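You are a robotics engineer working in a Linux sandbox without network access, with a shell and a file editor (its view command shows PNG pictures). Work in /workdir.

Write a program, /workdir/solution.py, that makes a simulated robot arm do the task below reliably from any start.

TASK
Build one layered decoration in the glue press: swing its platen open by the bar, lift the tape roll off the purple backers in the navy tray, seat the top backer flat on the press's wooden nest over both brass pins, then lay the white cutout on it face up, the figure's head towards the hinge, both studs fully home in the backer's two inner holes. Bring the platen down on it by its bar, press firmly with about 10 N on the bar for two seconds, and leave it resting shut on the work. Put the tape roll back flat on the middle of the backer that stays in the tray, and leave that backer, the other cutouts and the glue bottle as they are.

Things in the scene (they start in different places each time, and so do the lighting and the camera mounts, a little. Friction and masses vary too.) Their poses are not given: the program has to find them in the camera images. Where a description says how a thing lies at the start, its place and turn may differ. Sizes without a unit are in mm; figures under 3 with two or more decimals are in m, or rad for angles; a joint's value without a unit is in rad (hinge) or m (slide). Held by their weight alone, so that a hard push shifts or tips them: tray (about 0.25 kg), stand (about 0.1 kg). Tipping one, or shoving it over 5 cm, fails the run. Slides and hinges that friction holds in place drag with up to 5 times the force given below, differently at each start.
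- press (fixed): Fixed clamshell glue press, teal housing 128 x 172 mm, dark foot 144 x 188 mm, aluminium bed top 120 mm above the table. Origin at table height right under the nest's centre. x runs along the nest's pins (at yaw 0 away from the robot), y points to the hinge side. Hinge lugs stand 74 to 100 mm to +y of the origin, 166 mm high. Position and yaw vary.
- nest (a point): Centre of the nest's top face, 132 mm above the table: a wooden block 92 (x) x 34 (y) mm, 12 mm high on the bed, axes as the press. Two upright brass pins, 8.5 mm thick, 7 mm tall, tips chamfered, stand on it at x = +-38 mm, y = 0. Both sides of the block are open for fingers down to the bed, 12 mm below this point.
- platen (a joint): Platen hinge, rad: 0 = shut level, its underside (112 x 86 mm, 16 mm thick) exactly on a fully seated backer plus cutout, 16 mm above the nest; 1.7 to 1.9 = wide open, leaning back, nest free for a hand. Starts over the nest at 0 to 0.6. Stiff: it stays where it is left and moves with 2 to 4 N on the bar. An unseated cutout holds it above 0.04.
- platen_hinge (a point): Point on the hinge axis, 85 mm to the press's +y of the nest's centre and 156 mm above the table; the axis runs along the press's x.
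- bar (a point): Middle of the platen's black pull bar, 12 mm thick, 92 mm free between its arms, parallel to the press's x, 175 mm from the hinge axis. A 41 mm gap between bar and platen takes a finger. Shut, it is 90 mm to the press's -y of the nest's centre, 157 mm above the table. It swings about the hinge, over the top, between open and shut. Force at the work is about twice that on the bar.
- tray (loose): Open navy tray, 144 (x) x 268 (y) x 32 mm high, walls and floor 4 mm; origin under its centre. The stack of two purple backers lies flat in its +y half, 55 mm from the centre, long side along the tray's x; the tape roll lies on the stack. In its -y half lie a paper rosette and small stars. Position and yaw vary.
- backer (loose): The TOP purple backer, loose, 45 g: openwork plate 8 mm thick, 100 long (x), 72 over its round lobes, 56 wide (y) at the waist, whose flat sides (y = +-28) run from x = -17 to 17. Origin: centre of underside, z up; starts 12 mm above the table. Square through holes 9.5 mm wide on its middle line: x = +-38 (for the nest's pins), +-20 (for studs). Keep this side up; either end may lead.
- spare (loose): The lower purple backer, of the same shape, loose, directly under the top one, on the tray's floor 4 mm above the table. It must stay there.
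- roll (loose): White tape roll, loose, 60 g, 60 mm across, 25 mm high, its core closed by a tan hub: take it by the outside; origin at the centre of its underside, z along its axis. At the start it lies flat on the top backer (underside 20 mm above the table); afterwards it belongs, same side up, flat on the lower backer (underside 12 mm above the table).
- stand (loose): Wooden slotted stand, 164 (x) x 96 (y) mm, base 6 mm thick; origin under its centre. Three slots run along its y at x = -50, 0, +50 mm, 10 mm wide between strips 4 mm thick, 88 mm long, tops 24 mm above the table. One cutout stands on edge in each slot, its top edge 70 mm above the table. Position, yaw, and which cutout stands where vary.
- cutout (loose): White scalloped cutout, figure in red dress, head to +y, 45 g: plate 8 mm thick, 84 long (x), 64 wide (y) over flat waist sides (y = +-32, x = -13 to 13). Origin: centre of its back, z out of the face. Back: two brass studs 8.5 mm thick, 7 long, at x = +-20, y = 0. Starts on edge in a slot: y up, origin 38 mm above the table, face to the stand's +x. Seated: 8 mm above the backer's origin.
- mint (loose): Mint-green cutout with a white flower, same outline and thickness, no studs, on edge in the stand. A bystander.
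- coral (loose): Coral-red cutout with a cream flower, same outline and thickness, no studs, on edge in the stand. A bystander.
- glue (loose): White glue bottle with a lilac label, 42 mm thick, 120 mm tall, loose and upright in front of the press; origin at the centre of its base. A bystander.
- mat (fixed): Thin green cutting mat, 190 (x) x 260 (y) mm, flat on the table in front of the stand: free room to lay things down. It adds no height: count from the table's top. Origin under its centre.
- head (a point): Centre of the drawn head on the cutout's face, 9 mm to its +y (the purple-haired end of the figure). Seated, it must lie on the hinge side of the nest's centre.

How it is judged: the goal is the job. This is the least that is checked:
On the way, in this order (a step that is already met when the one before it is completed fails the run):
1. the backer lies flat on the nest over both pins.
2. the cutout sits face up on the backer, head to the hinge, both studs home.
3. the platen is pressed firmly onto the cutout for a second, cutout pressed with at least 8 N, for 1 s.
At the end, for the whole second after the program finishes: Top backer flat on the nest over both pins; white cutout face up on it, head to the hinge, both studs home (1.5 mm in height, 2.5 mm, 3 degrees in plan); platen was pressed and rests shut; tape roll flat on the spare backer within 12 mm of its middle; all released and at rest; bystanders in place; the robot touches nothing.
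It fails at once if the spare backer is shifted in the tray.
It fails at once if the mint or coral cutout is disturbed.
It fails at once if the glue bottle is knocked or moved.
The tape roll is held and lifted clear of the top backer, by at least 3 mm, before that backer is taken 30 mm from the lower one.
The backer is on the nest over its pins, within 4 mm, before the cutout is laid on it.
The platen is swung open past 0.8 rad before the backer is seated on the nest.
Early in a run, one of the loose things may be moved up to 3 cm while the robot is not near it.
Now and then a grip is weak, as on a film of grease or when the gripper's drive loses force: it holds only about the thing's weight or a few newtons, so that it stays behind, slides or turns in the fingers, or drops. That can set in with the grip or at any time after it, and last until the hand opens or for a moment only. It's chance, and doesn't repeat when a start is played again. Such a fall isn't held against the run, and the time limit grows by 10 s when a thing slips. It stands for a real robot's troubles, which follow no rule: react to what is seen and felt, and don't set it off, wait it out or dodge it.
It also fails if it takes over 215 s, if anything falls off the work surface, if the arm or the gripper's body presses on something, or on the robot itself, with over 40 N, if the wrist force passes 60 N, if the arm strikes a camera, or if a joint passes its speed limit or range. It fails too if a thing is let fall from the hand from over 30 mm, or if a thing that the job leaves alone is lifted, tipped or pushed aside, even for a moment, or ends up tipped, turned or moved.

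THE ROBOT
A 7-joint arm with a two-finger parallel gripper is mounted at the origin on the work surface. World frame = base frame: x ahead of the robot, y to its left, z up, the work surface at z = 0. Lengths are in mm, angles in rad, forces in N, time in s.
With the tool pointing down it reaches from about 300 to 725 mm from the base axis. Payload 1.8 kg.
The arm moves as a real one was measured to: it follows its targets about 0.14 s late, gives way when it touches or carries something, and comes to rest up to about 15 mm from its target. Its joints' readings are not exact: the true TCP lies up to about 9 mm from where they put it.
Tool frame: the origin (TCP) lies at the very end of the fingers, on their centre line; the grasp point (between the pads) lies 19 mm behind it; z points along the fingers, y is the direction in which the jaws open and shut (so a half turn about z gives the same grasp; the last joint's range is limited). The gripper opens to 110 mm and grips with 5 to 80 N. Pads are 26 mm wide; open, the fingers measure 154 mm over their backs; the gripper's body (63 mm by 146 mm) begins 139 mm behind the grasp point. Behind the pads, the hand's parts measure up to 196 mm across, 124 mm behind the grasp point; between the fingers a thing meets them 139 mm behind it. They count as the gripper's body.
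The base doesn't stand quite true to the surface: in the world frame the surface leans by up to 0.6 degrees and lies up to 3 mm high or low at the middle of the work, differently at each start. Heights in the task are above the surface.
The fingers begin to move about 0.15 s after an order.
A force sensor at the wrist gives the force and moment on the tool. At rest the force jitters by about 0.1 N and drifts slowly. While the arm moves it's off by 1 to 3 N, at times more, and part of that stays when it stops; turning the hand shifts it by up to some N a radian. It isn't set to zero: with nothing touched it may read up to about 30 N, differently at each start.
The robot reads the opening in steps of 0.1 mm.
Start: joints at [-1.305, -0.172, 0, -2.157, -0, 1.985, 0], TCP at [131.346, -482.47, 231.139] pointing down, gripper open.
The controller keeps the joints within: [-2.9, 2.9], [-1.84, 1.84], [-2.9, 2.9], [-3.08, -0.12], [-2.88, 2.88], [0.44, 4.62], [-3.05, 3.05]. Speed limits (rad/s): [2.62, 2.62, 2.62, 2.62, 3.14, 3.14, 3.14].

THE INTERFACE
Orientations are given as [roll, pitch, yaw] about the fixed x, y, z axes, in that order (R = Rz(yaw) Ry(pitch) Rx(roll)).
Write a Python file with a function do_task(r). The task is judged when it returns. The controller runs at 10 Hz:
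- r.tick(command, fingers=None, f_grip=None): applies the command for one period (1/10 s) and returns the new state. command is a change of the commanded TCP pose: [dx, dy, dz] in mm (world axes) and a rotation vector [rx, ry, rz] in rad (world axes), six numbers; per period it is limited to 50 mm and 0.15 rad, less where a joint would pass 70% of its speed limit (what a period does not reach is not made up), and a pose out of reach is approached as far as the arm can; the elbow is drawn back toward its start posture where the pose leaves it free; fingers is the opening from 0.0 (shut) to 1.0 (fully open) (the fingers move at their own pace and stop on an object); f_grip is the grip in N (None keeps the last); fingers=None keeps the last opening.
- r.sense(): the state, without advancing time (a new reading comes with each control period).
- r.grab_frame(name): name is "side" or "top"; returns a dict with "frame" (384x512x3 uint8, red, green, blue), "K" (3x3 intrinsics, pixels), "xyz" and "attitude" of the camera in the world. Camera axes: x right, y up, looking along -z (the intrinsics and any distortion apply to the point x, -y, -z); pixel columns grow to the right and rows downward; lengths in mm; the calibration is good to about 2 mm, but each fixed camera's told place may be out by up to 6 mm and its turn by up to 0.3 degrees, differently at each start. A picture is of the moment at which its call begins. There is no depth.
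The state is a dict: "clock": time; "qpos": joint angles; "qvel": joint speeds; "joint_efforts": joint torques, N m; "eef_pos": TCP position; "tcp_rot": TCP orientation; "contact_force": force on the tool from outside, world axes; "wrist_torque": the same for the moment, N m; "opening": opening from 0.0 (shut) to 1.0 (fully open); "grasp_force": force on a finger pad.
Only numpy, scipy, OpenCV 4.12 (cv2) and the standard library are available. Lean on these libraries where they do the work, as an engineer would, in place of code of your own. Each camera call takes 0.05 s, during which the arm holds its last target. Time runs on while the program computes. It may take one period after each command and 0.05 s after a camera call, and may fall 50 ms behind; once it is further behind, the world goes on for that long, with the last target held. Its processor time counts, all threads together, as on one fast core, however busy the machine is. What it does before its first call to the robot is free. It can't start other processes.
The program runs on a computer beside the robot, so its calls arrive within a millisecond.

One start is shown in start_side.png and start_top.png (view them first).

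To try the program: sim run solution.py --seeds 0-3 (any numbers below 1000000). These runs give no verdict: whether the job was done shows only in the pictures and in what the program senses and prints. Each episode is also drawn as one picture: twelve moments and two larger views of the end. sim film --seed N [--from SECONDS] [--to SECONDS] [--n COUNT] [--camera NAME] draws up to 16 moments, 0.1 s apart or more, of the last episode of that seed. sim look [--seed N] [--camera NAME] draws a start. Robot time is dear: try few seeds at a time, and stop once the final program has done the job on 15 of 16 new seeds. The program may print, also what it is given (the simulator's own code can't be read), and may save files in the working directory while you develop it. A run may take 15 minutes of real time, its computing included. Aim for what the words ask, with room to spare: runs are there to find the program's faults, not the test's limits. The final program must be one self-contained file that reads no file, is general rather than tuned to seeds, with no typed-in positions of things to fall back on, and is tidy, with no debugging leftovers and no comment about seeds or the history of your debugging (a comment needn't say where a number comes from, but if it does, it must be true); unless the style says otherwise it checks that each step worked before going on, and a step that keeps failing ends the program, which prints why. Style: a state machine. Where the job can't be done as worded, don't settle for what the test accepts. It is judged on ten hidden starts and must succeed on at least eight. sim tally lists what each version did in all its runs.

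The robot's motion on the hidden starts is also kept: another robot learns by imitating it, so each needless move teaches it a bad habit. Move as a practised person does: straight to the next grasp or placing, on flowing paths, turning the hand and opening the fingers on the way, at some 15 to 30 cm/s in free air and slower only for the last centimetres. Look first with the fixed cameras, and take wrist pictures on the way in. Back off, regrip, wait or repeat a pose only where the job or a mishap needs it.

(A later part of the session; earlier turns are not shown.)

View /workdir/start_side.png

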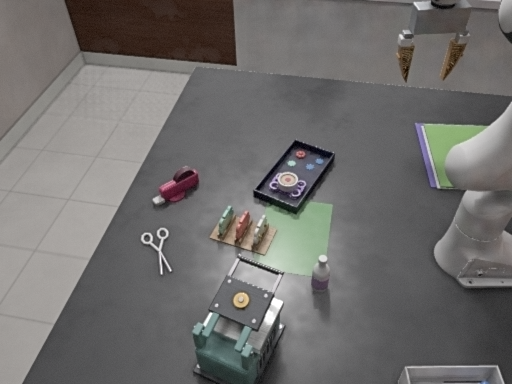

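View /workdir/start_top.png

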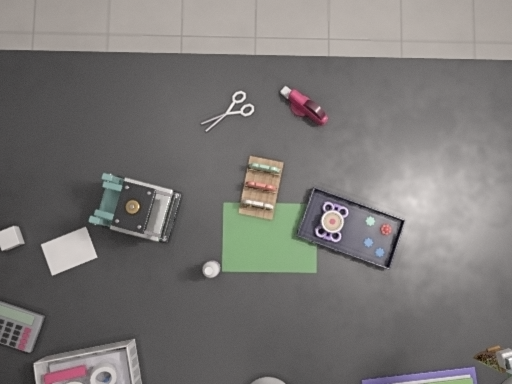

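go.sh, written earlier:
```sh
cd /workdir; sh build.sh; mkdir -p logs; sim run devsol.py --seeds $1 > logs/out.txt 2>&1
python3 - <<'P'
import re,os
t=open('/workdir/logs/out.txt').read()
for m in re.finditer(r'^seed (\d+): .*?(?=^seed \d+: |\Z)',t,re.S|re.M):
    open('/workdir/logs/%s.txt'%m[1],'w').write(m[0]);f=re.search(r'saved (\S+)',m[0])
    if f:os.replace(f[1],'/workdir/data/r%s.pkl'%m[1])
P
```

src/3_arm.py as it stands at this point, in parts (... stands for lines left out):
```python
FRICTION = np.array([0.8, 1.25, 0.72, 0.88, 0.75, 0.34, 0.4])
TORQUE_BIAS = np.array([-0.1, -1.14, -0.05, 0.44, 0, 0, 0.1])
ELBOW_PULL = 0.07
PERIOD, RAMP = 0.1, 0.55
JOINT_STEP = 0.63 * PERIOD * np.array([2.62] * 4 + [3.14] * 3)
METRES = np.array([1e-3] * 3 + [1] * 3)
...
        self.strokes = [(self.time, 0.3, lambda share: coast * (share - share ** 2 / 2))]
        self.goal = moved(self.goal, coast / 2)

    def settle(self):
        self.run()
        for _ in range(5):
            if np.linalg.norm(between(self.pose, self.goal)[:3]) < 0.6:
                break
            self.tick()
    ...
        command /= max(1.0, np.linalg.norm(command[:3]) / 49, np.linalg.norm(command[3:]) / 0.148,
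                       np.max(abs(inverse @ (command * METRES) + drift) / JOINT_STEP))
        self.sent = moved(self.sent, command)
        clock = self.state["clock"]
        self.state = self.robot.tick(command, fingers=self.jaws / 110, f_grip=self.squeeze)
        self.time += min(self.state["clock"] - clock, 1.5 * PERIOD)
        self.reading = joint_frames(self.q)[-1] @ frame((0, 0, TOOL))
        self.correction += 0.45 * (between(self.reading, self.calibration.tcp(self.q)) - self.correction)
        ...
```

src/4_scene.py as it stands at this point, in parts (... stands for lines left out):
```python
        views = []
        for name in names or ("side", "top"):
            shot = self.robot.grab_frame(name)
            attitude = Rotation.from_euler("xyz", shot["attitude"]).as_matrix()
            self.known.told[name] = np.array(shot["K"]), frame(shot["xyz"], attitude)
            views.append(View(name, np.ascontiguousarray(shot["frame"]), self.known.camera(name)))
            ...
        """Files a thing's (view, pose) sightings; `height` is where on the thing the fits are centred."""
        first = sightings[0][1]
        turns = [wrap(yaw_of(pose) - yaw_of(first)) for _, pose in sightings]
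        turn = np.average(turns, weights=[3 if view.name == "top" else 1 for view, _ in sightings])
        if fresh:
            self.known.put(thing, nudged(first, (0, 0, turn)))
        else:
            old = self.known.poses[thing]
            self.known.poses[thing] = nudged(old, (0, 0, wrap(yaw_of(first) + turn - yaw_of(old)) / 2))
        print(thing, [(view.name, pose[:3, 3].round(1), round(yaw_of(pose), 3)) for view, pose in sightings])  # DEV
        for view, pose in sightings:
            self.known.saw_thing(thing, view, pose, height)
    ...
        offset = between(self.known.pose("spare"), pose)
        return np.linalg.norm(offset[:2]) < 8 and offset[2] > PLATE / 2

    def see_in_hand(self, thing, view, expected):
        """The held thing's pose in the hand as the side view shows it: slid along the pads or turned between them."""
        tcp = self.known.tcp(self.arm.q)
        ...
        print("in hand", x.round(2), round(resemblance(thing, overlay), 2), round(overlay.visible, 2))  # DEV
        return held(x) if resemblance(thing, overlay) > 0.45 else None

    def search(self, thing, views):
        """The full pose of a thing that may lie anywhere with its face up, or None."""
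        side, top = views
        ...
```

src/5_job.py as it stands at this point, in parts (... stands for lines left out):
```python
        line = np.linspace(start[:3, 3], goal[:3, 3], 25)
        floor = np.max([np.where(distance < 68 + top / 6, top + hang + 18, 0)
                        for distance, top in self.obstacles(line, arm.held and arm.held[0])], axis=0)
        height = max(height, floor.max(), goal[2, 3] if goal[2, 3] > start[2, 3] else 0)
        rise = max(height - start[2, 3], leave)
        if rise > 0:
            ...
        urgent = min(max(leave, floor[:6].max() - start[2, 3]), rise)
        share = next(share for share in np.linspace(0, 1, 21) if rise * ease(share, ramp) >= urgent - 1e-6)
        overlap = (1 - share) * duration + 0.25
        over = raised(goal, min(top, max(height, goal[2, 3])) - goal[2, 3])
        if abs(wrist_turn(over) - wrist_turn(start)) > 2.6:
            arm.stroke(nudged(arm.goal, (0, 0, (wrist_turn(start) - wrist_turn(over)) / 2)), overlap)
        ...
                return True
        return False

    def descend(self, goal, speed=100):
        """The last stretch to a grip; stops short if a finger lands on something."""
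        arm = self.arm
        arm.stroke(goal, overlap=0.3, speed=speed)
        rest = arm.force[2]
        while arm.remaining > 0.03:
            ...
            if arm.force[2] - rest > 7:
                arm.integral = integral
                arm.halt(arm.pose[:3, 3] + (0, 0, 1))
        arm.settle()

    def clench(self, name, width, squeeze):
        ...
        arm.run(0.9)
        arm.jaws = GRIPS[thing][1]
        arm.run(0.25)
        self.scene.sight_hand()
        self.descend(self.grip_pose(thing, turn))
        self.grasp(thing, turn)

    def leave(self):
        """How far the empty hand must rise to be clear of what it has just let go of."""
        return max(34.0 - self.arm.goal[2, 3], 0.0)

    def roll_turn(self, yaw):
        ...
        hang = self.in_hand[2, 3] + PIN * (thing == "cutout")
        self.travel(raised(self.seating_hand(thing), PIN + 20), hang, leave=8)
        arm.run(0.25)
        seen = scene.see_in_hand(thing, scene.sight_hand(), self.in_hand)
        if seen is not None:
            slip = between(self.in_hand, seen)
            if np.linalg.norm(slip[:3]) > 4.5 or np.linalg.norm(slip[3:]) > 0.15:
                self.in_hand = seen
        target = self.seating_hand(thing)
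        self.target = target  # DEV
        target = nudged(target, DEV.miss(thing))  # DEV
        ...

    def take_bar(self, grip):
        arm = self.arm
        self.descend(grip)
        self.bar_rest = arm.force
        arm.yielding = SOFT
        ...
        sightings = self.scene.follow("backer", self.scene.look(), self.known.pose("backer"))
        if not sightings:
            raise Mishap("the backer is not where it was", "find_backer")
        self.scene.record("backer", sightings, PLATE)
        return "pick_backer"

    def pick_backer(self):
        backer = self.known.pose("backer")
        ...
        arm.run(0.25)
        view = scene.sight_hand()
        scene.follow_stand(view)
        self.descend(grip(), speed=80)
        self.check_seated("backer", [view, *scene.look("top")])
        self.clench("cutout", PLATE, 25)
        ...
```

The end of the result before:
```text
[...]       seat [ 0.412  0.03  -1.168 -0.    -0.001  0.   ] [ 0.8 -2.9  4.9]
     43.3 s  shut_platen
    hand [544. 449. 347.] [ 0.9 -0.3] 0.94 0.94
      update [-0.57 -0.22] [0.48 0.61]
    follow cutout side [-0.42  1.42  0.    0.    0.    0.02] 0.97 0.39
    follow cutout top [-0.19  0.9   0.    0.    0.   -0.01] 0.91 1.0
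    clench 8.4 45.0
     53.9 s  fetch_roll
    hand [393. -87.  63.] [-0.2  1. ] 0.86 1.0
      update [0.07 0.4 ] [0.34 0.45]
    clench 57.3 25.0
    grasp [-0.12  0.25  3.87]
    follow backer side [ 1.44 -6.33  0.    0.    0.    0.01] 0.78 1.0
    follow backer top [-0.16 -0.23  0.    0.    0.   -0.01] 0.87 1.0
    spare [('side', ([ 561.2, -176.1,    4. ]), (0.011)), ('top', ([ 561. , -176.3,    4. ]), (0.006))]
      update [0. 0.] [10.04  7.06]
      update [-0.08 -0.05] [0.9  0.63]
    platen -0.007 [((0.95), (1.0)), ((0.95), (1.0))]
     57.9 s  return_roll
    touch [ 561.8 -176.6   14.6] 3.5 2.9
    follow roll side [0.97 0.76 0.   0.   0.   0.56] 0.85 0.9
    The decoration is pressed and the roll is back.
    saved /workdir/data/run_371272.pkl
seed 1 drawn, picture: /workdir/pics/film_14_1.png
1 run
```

View /tmp/a.png

View /tmp/b.png

View /tmp/c.png

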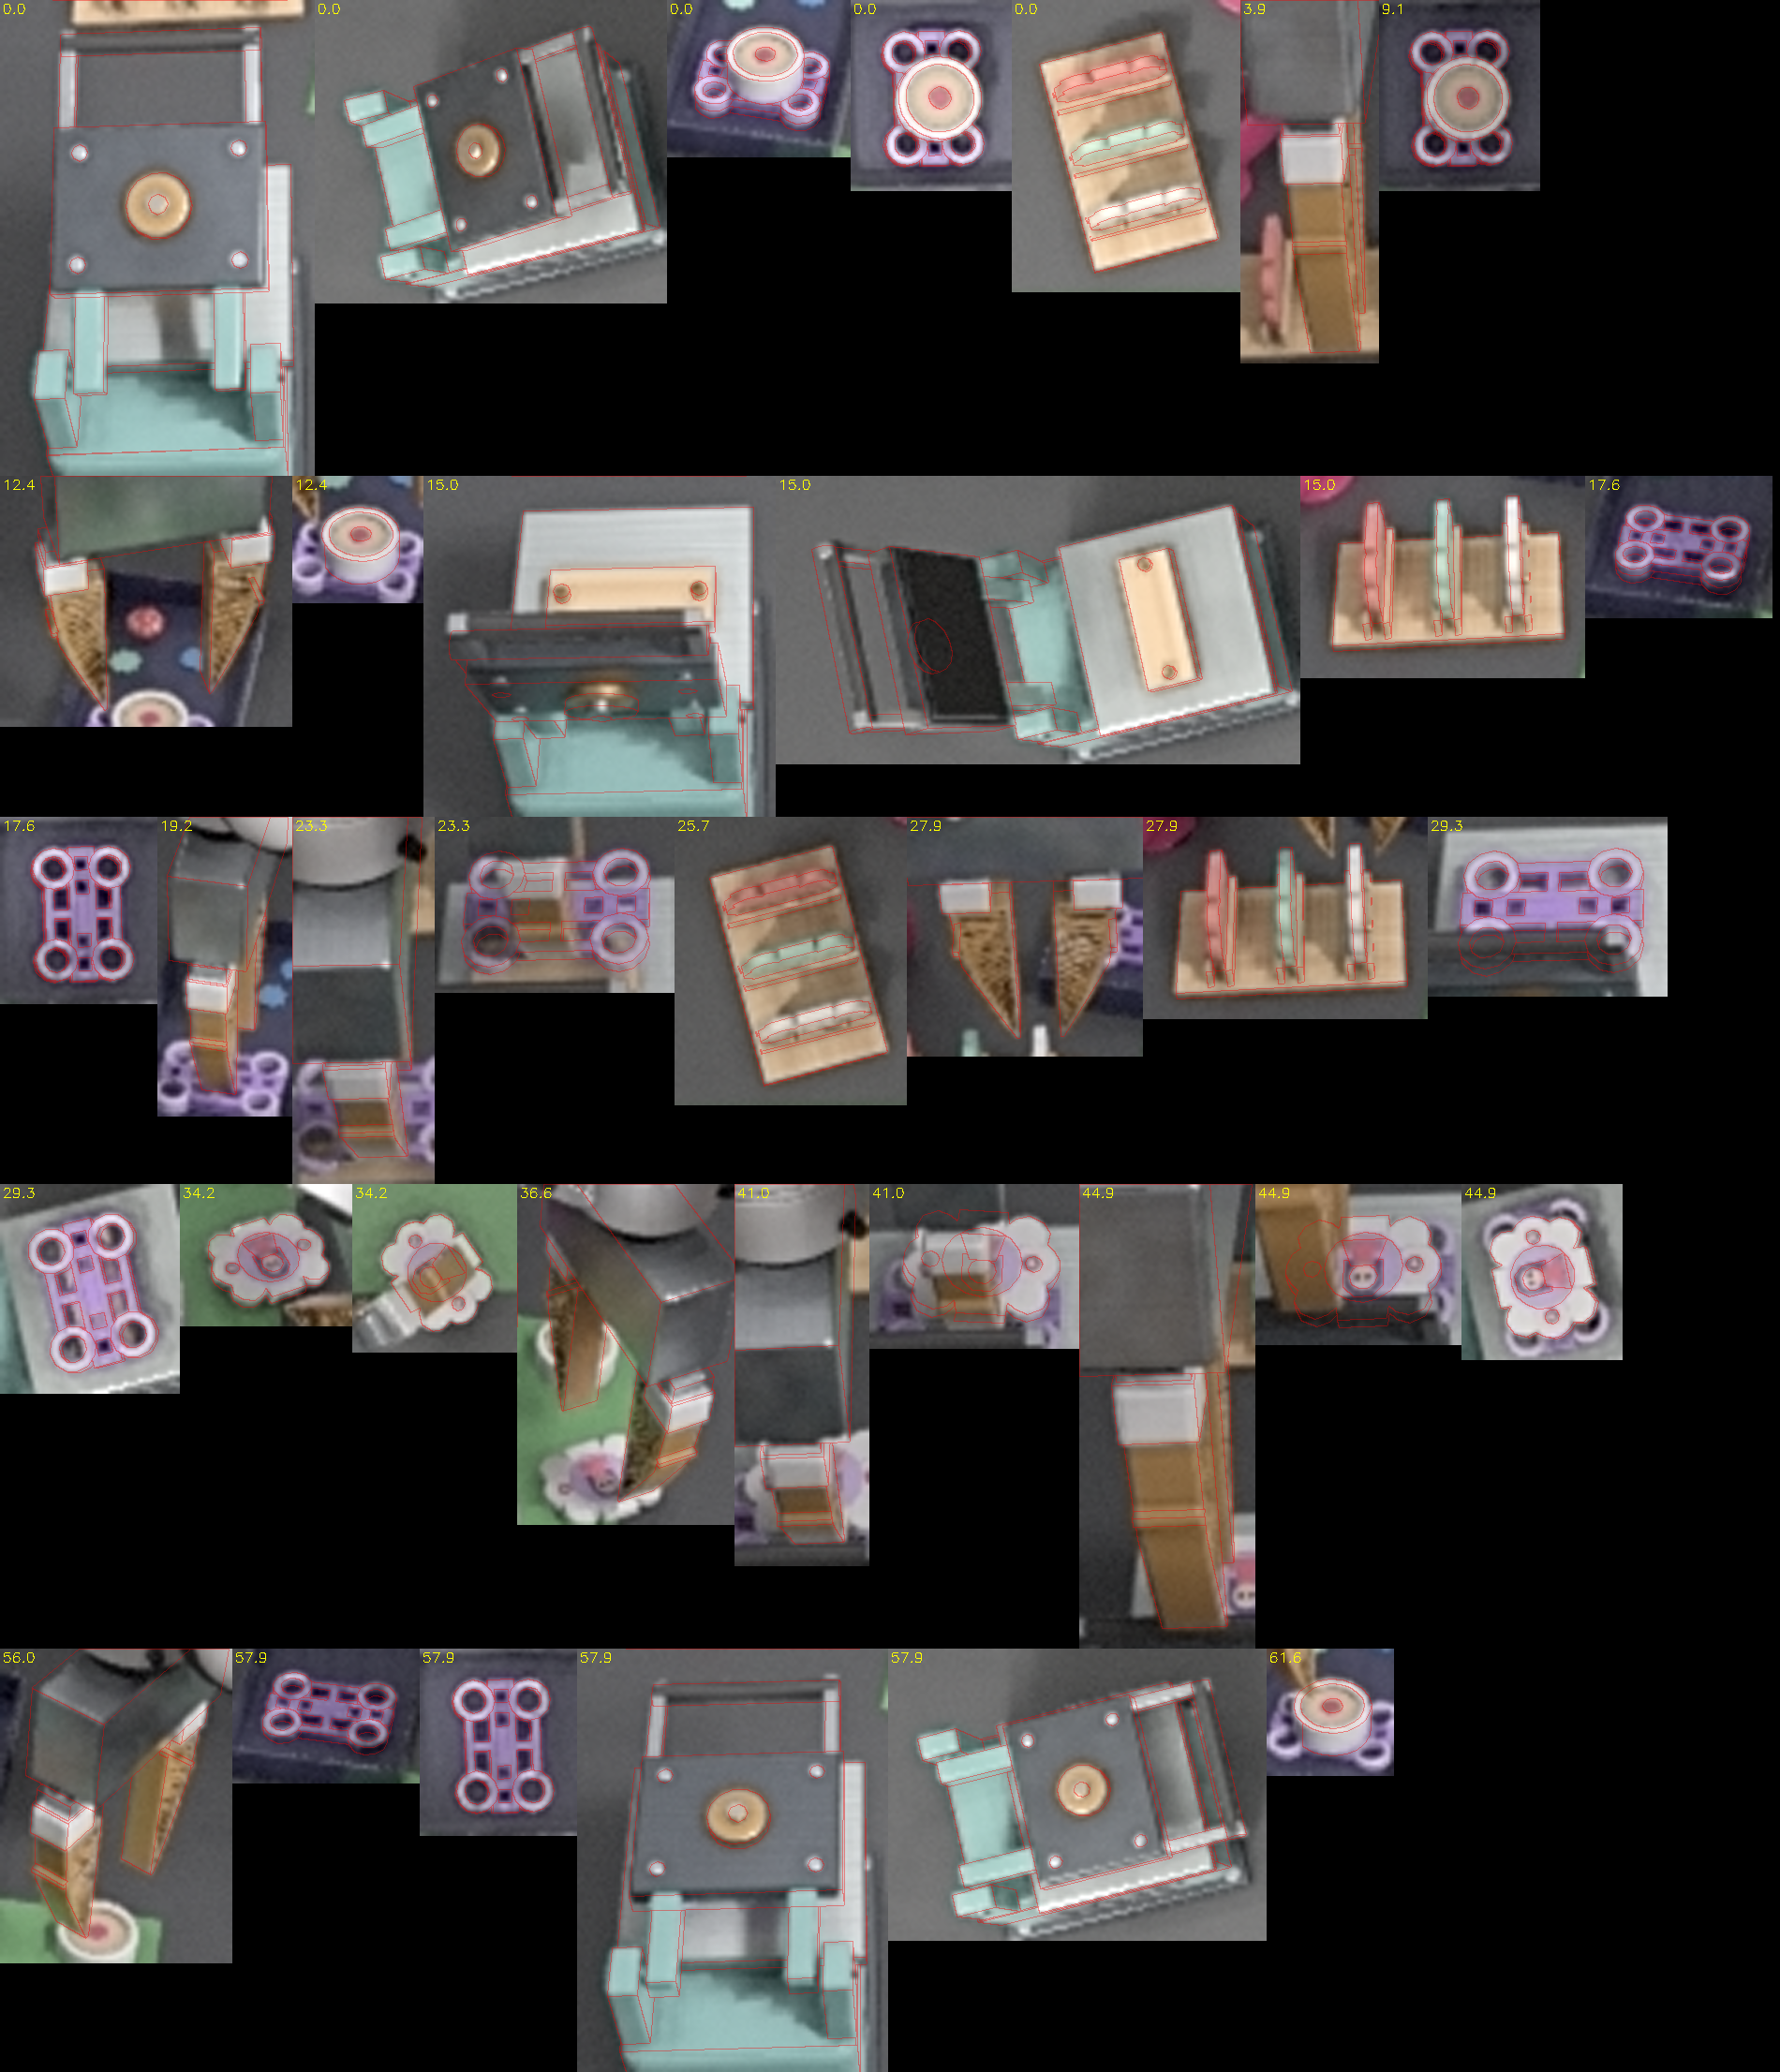

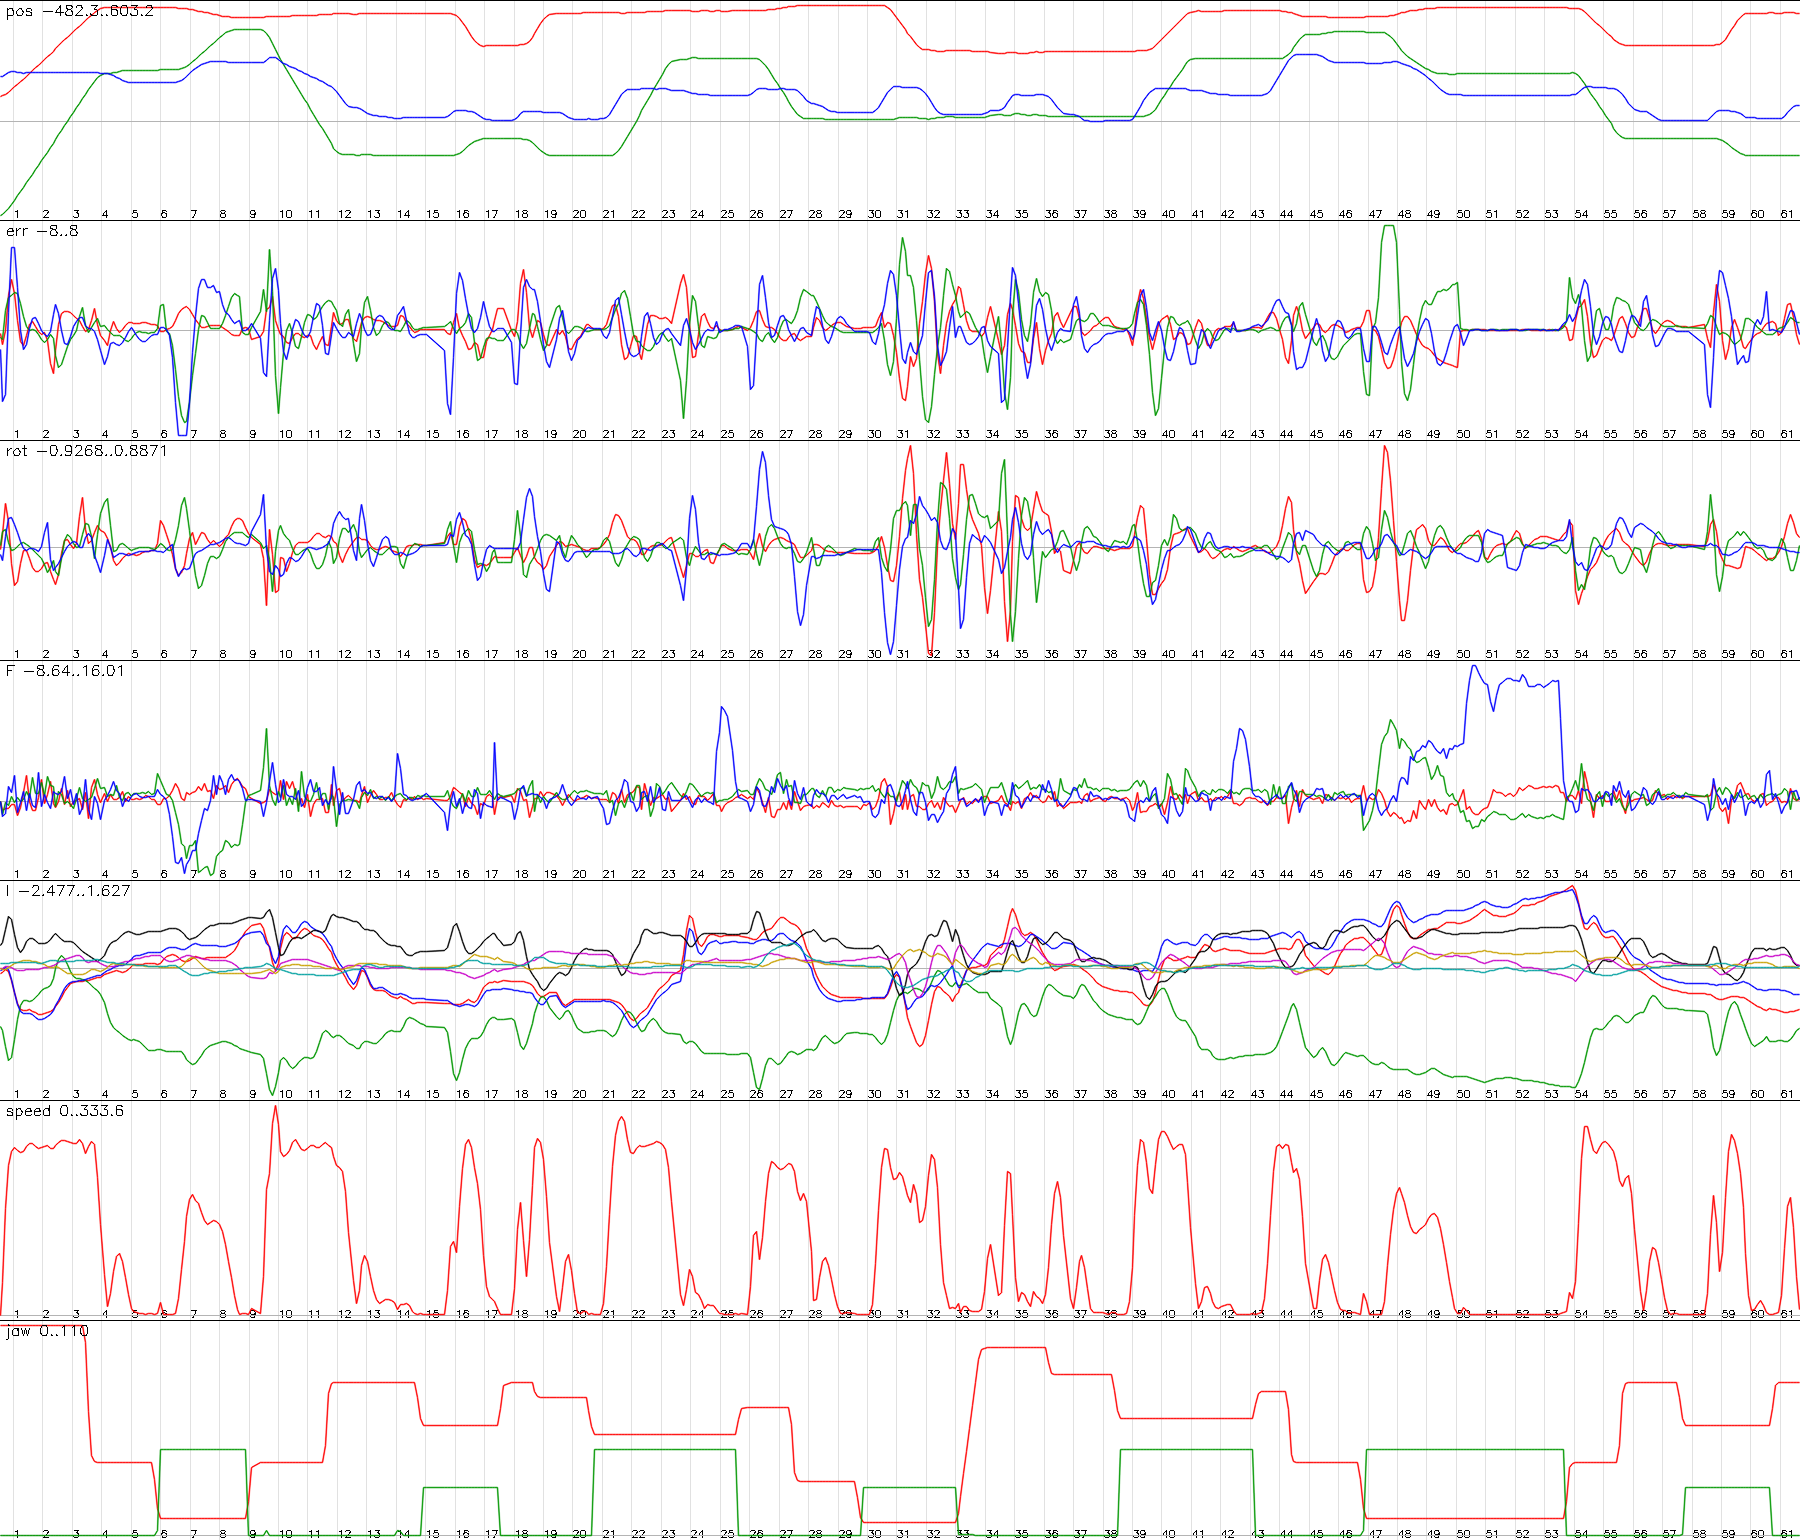

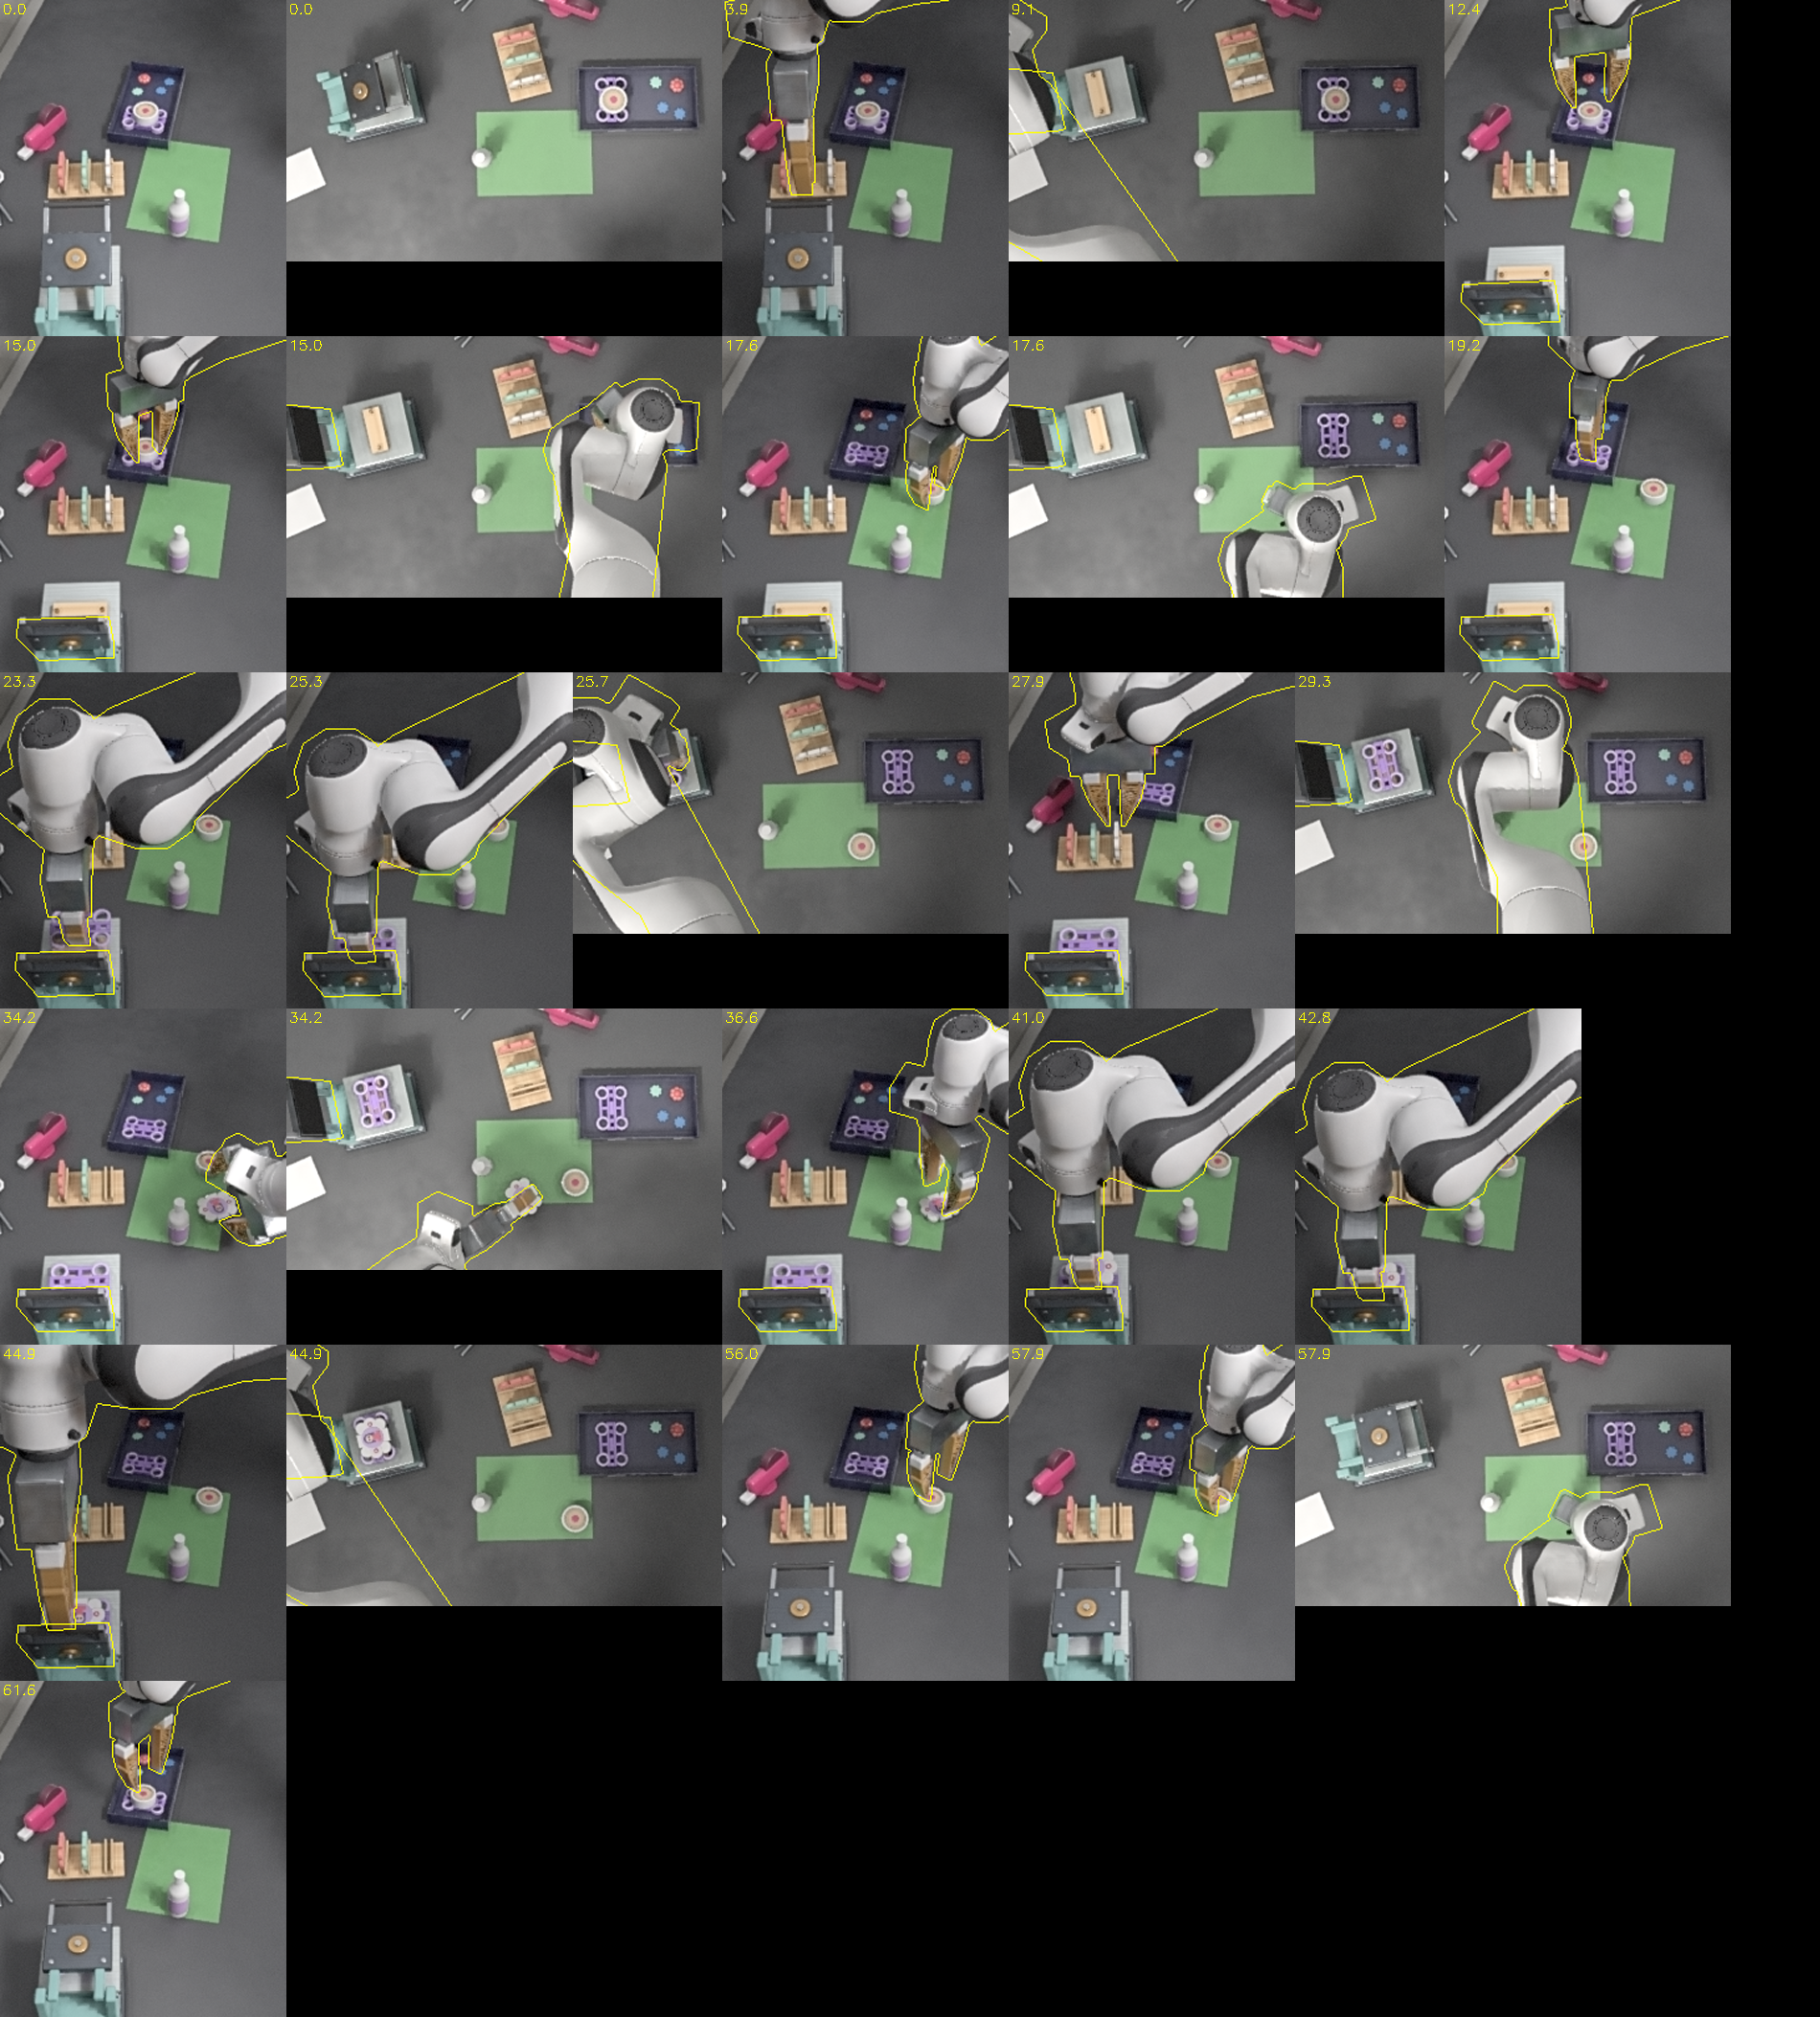

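```bash
cd /workdir; cat > ed.py <<'E'
class F:
    def __init__(s,n):s.n='/workdir/src/'+n;s.t=open(s.n).read()
    def r(s,a,b):
        assert s.t.count(a)>=1,a
        s.t=s.t.replace(a,b);return s
    def cut(s,a,b,new=''):
        i=s.t.index(a);j=s.t.index(b,i);s.t=s.t[:i]+new+s.t[j:];return s
    def w(s):open(s.n,'w').write(s.t)
E
python3 - <<'E'
from ed import F
f=F('3_arm.py')
f.r('''        clock = self.state["clock"]
''','').r('self.time += min(self.state["clock"] - clock, 1.5 * PERIOD)','self.time += PERIOD')
f.r("def settle(self):","def settle(self, tolerance):").r("[:3]) < 0.6:","[:3]) < tolerance:")
f.w()
f=F('4_scene.py')
f.r('''            attitude = Rotation''','''            self.arm.time += PERIOD / 2
            attitude = Rotation''')
f.cut("    def see_in_hand","    def search(")
f.cut("        turn = np.average(turns","        print(thing,",'''        weights = [3 if view.name == "top" else 1 for view, _ in sightings]
        turn = np.average(turns, weights=weights)
        if fresh:
            self.known.put(thing, nudged(first, (0, 0, turn)))
        else:
            old, share = self.known.poses[thing], sum(weights) / (sum(weights) + 4)
            self.known.poses[thing] = nudged(old, (0, 0, share * wrap(yaw_of(first) + turn - yaw_of(old))))
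''')
f.w()
f=F('5_job.py')
f.cut("        height = max(height, floor.max()","        over = raised(goal",'''        floor *= np.linalg.norm(line[-1, :2] - line[0, :2]) > 40
        height = max(height, floor.max(), goal[2, 3] if goal[2, 3] > start[2, 3] else 0)
        urgent = max(leave, floor[:6].max() - start[2, 3])
        rise, overlap = max(height - start[2, 3], leave) * (urgent > 0), 0.25
        if rise:
            arm.stroke(raised(start, rise), overlap)
            duration, ramp = timing(rise / CRUISE)
            overlap += duration * sum(rise * ease(share, ramp) > urgent for share in np.linspace(0, 1, 20)) / 20
''')
f.r("over = raised(goal, min(top, max(height, goal[2, 3])) - goal[2, 3])","over = raised(goal, max(height - goal[2, 3], 0))")
f.r("def descend(self, goal, speed=100):","def descend(self, goal, tolerance):").r("overlap=0.3, speed=speed)","overlap=0.4, speed=100)").r("arm.settle()","arm.settle(tolerance)")
f.r("self.descend(self.grip_pose(thing, turn))",'self.descend(self.grip_pose(thing, turn), 2.0 if thing == "roll" else 0.8)').r("self.descend(grip)","self.descend(grip, 3.0)").r("self.descend(grip(), speed=80)","self.descend(grip(), 0.8)")
f.cut("        seen = scene.see_in_hand","        target = self.seating_hand","        scene.sight_hand()\n")
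f.r('''        self.scene.record("backer", sightings, PLATE)
''','''        self.scene.record("backer", sightings, PLATE)
        self.known.put("spare", raised(self.known.pose("backer"), -PLATE))
''')
f.r("return max(34.0 - self.arm.goal[2, 3], 0.0)","return max(30.0 - self.arm.goal[2, 3], 0.0)")
f.w()
f=F('3_arm.py');f.r("speed=270","speed=CRUISE").r("PERIOD, RAMP = 0.1, 0.55","PERIOD, RAMP, CRUISE = 0.1, 0.55, 270");f.w()
E
cat > brief.sh <<'E'
for s in "$@"; do ./L $s | grep -E "^seed|peaks|touch|grasp|  seat|pressed|Stopped|^ {12,}[a-z]|Trace|Error|find_|again|regrip|follow (backer|cutout)|platen [0-9-]" | awk '/  seat \[/{l=$0;next} {if(l)print l;l="";print}' ; done
E
sh go.sh 2-5; sh brief.sh 2 3 4 5
```

```text
seed 2: stopped at 33.52 s: the arm or the gripper's body pressed on something with over 40 N (33.52 s, 1.63 s of it while the program computed)
  peaks (forces smoothed over 0.04 s; joint_speed as a share of its limit): {'wrist_N': 9.45, 'joint_speed': 0.6}
    platen 0.015 [((0.96), (1.0)), ((0.94), (1.0))]
    touch [ 595.3 -220.4   20.1] 5.4 1.1
    grasp [ 0.14 -0.03  3.93]
    platen 1.836 [((0.96), (1.0)), ((0.92), (1.0))]
    touch [423.1 -97.6   3.4] 3.9 2.2
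    follow backer side [ 0.76  0.71  0.    0.    0.   -0.01] 0.91 1.0
    follow backer top [-0.53 -1.38  0.    0.    0.    0.  ] 0.91 1.0
    grasp [-0.44  0.03  1.79]
     21.5 s  seat_backer
    touch [497.2 217.7 135.9] 2.7 1.4
      seat [ 0.476  0.364  1.91  -0.001 -0.001  0.   ] [-1.7 -1.7  2.8]
    follow backer side [ 0.23  3.23  0.    0.    0.   -0.  ] 0.75 0.61
    follow backer top [ 0.   -2.36  0.    0.    0.    0.02] 0.76 1.0
    touch [385.2   0.5  33.4] 4.2 5.7
seed 3: ran (62.39 s, 1.69 s of it while the program computed)
  peaks (forces smoothed over 0.04 s; joint_speed as a share of its limit): {'wrist_N': 13.89, 'joint_speed': 0.56}
    platen 0.241 [((0.95), (1.0)), ((0.95), (1.0))]
    touch [ 538.7 -262.5   19.2] 4.6 2.2
    grasp [0.1  0.02 3.48]
    platen 1.872 [((0.95), (1.0)), ((0.94), (1.0))]
    touch [507.8 -87.6   3.5] 9.0 0.8
    follow backer side [ 0.22 -1.08  0.    0.    0.    0.02] 0.0 0.02
    follow backer top [ 0.77 -0.84  0.    0.    0.   -0.  ] 0.92 0.67
    grasp [-0.36 -0.06  1.79]
     21.4 s  seat_backer
    touch [555.5 280.8 137.7] 6.8 1.7
      seat [ 0.018  1.475  4.022 -0.002  0.001  0.004] [ 1.3 -0.3  7.5]
    follow backer side [-0.17  1.94  0.    0.    0.    0.01] 0.88 0.61
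    follow backer top [ 0.23 -3.8   0.    0.    0.    0.01] 0.87 0.98
    touch [444.4   3.3  33.1] 2.7 1.2
    follow cutout side [-3.99  6.14  0.    0.    0.    0.  ] 0.92 0.96
    follow cutout top [ 1.07 -2.2   0.    0.    0.    0.01] 0.0 0.45
    grasp [-0.62  0.16 -3.21]
     40.4 s  seat_cutout
    touch [555.1 281.  140.6] 3.9 3.5
      seat [ 0.809  0.444  1.057  0.     0.001 -0.   ] [1.9 0.1 6.8]
    follow cutout side [1.5  0.39 0.   0.   0.   0.01] 0.94 0.64
    follow cutout top [-0.77 -0.26  0.    0.    0.   -0.01] 0.91 1.0
             pressed with 13.3 N, the hinge's drag being 6.2 N
    grasp [-0.15  0.09  4.13]
    follow backer side [-0.37 -0.71  0.    0.    0.    0.01] 0.0 0.0
    follow backer top [-2.53  0.3   0.    0.    0.   -0.03] 0.9 0.66
    platen 0.01 [((0.95), (1.0)), ((0.95), (1.0))]
    touch [ 538.4 -265.1   16. ] 5.4 1.8
    The decoration is pressed and the roll is back.
seed 4: ran (61.0 s, 1.7 s of it while the program computed)
  peaks (forces smoothed over 0.04 s; joint_speed as a share of its limit): {'wrist_N': 16.2, 'joint_speed': 0.61}
    platen 0.475 [((0.95), (1.0)), ((0.96), (1.0))]
    touch [ 531.4 -165.3   22.6] 7.1 1.6
    grasp [-0.01 -0.06  4.35]
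    platen 1.855 [((0.97), (1.0)), ((0.96), (1.0))]
    touch [380.  -97.    5.4] 6.3 0.7
    follow backer side [ 2.4  -1.57  0.    0.    0.    0.01] 0.79 1.0
    follow backer top [-1.09  0.72  0.    0.    0.   -0.02] 0.88 1.0
    grasp [ 0.01 -0.05  1.55]
     20.6 s  seat_backer
    touch [568.6 318.7 141.4] 4.2 1.1
      seat [-1.171  2.592  1.105 -0.     0.002  0.008] [-4.6 -0.6  4.8]
    follow backer side [ 0.65 -1.59  0.    0.    0.    0.01] 0.87 1.0
    follow backer top [ 0.95  1.19  0.    0.    0.   -0.01] 0.85 1.0
    touch [373.9  12.5  36.1] 3.6 1.1
    follow cutout side [0.84 4.61 0.   0.   0.   0.03] 0.95 0.68
    follow cutout top [-0.74  2.52  0.    0.    0.   -0.02] 0.0 0.45
    grasp [-0.55  0.01 -3.23]
     38.5 s  seat_cutout
    touch [567.6 320.5 141.9] 3.3 2.7
      seat [ 1.739 -0.952 -1.633 -0.001  0.002  0.   ] [-5.2 -1.   5.8]
    follow cutout side [-0.25 -0.07  0.    0.    0.   -0.01] 0.91 1.0
    follow cutout top [ 1.52 -0.58  0.    0.    0.    0.  ] 0.87 1.0
             pressed with 13.1 N, the hinge's drag being 6.5 N
    grasp [-0.41  0.29  3.85]
    follow backer side [ 1.79 -1.76  0.    0.    0.    0.02] 0.82 1.0
    follow backer top [-0.81 -0.3   0.    0.    0.   -0.01] 0.87 1.0
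    platen -0.014 [((0.95), (1.0)), ((0.97), (1.0))]
    touch [ 528.2 -168.8   14.4] 3.9 1.7
    The decoration is pressed and the roll is back.
seed 5: ran (23.06 s, 1.56 s of it while the program computed)
  peaks (forces smoothed over 0.04 s; joint_speed as a share of its limit): {'wrist_N': 8.66, 'joint_speed': 0.36}
    platen 0.56 [((0.97), (1.0)), ((0.95), (1.0))]
    touch [ 485.6 -194.    18.6] 5.8 1.6
    grasp [0.13 0.14 3.41]
    platen 1.866 [((0.97), (1.0)), ((0.93), (1.0))]
    touch [382.2 -27.8   4.1] 10.9 -0.1
    follow backer side [1.32 0.14 0.   0.   0.   0.01] 0.88 0.52
    follow backer top [-0.47 -0.98  0.    0.    0.   -0.  ] 0.83 1.0
    grasp [-0.18 -0.07  1.5 ]
     20.7 s  seat_backer
             the backer slipped out of the fingers
     21.0 s  find_backer
    Traceback (most recent call last):
      File "/workdir/devsol.py", line 1618, in find_backer
    TypeError: can't multiply sequence by non-int of type 'numpy.bool'
seed 2 drawn, picture: /workdir/pics/film_18_2.png
seed 3 drawn, picture: /workdir/pics/film_18_3.png
seed 4 drawn, picture: /workdir/pics/film_18_4.png
seed 5 drawn, picture: /workdir/pics/film_18_5.png
```

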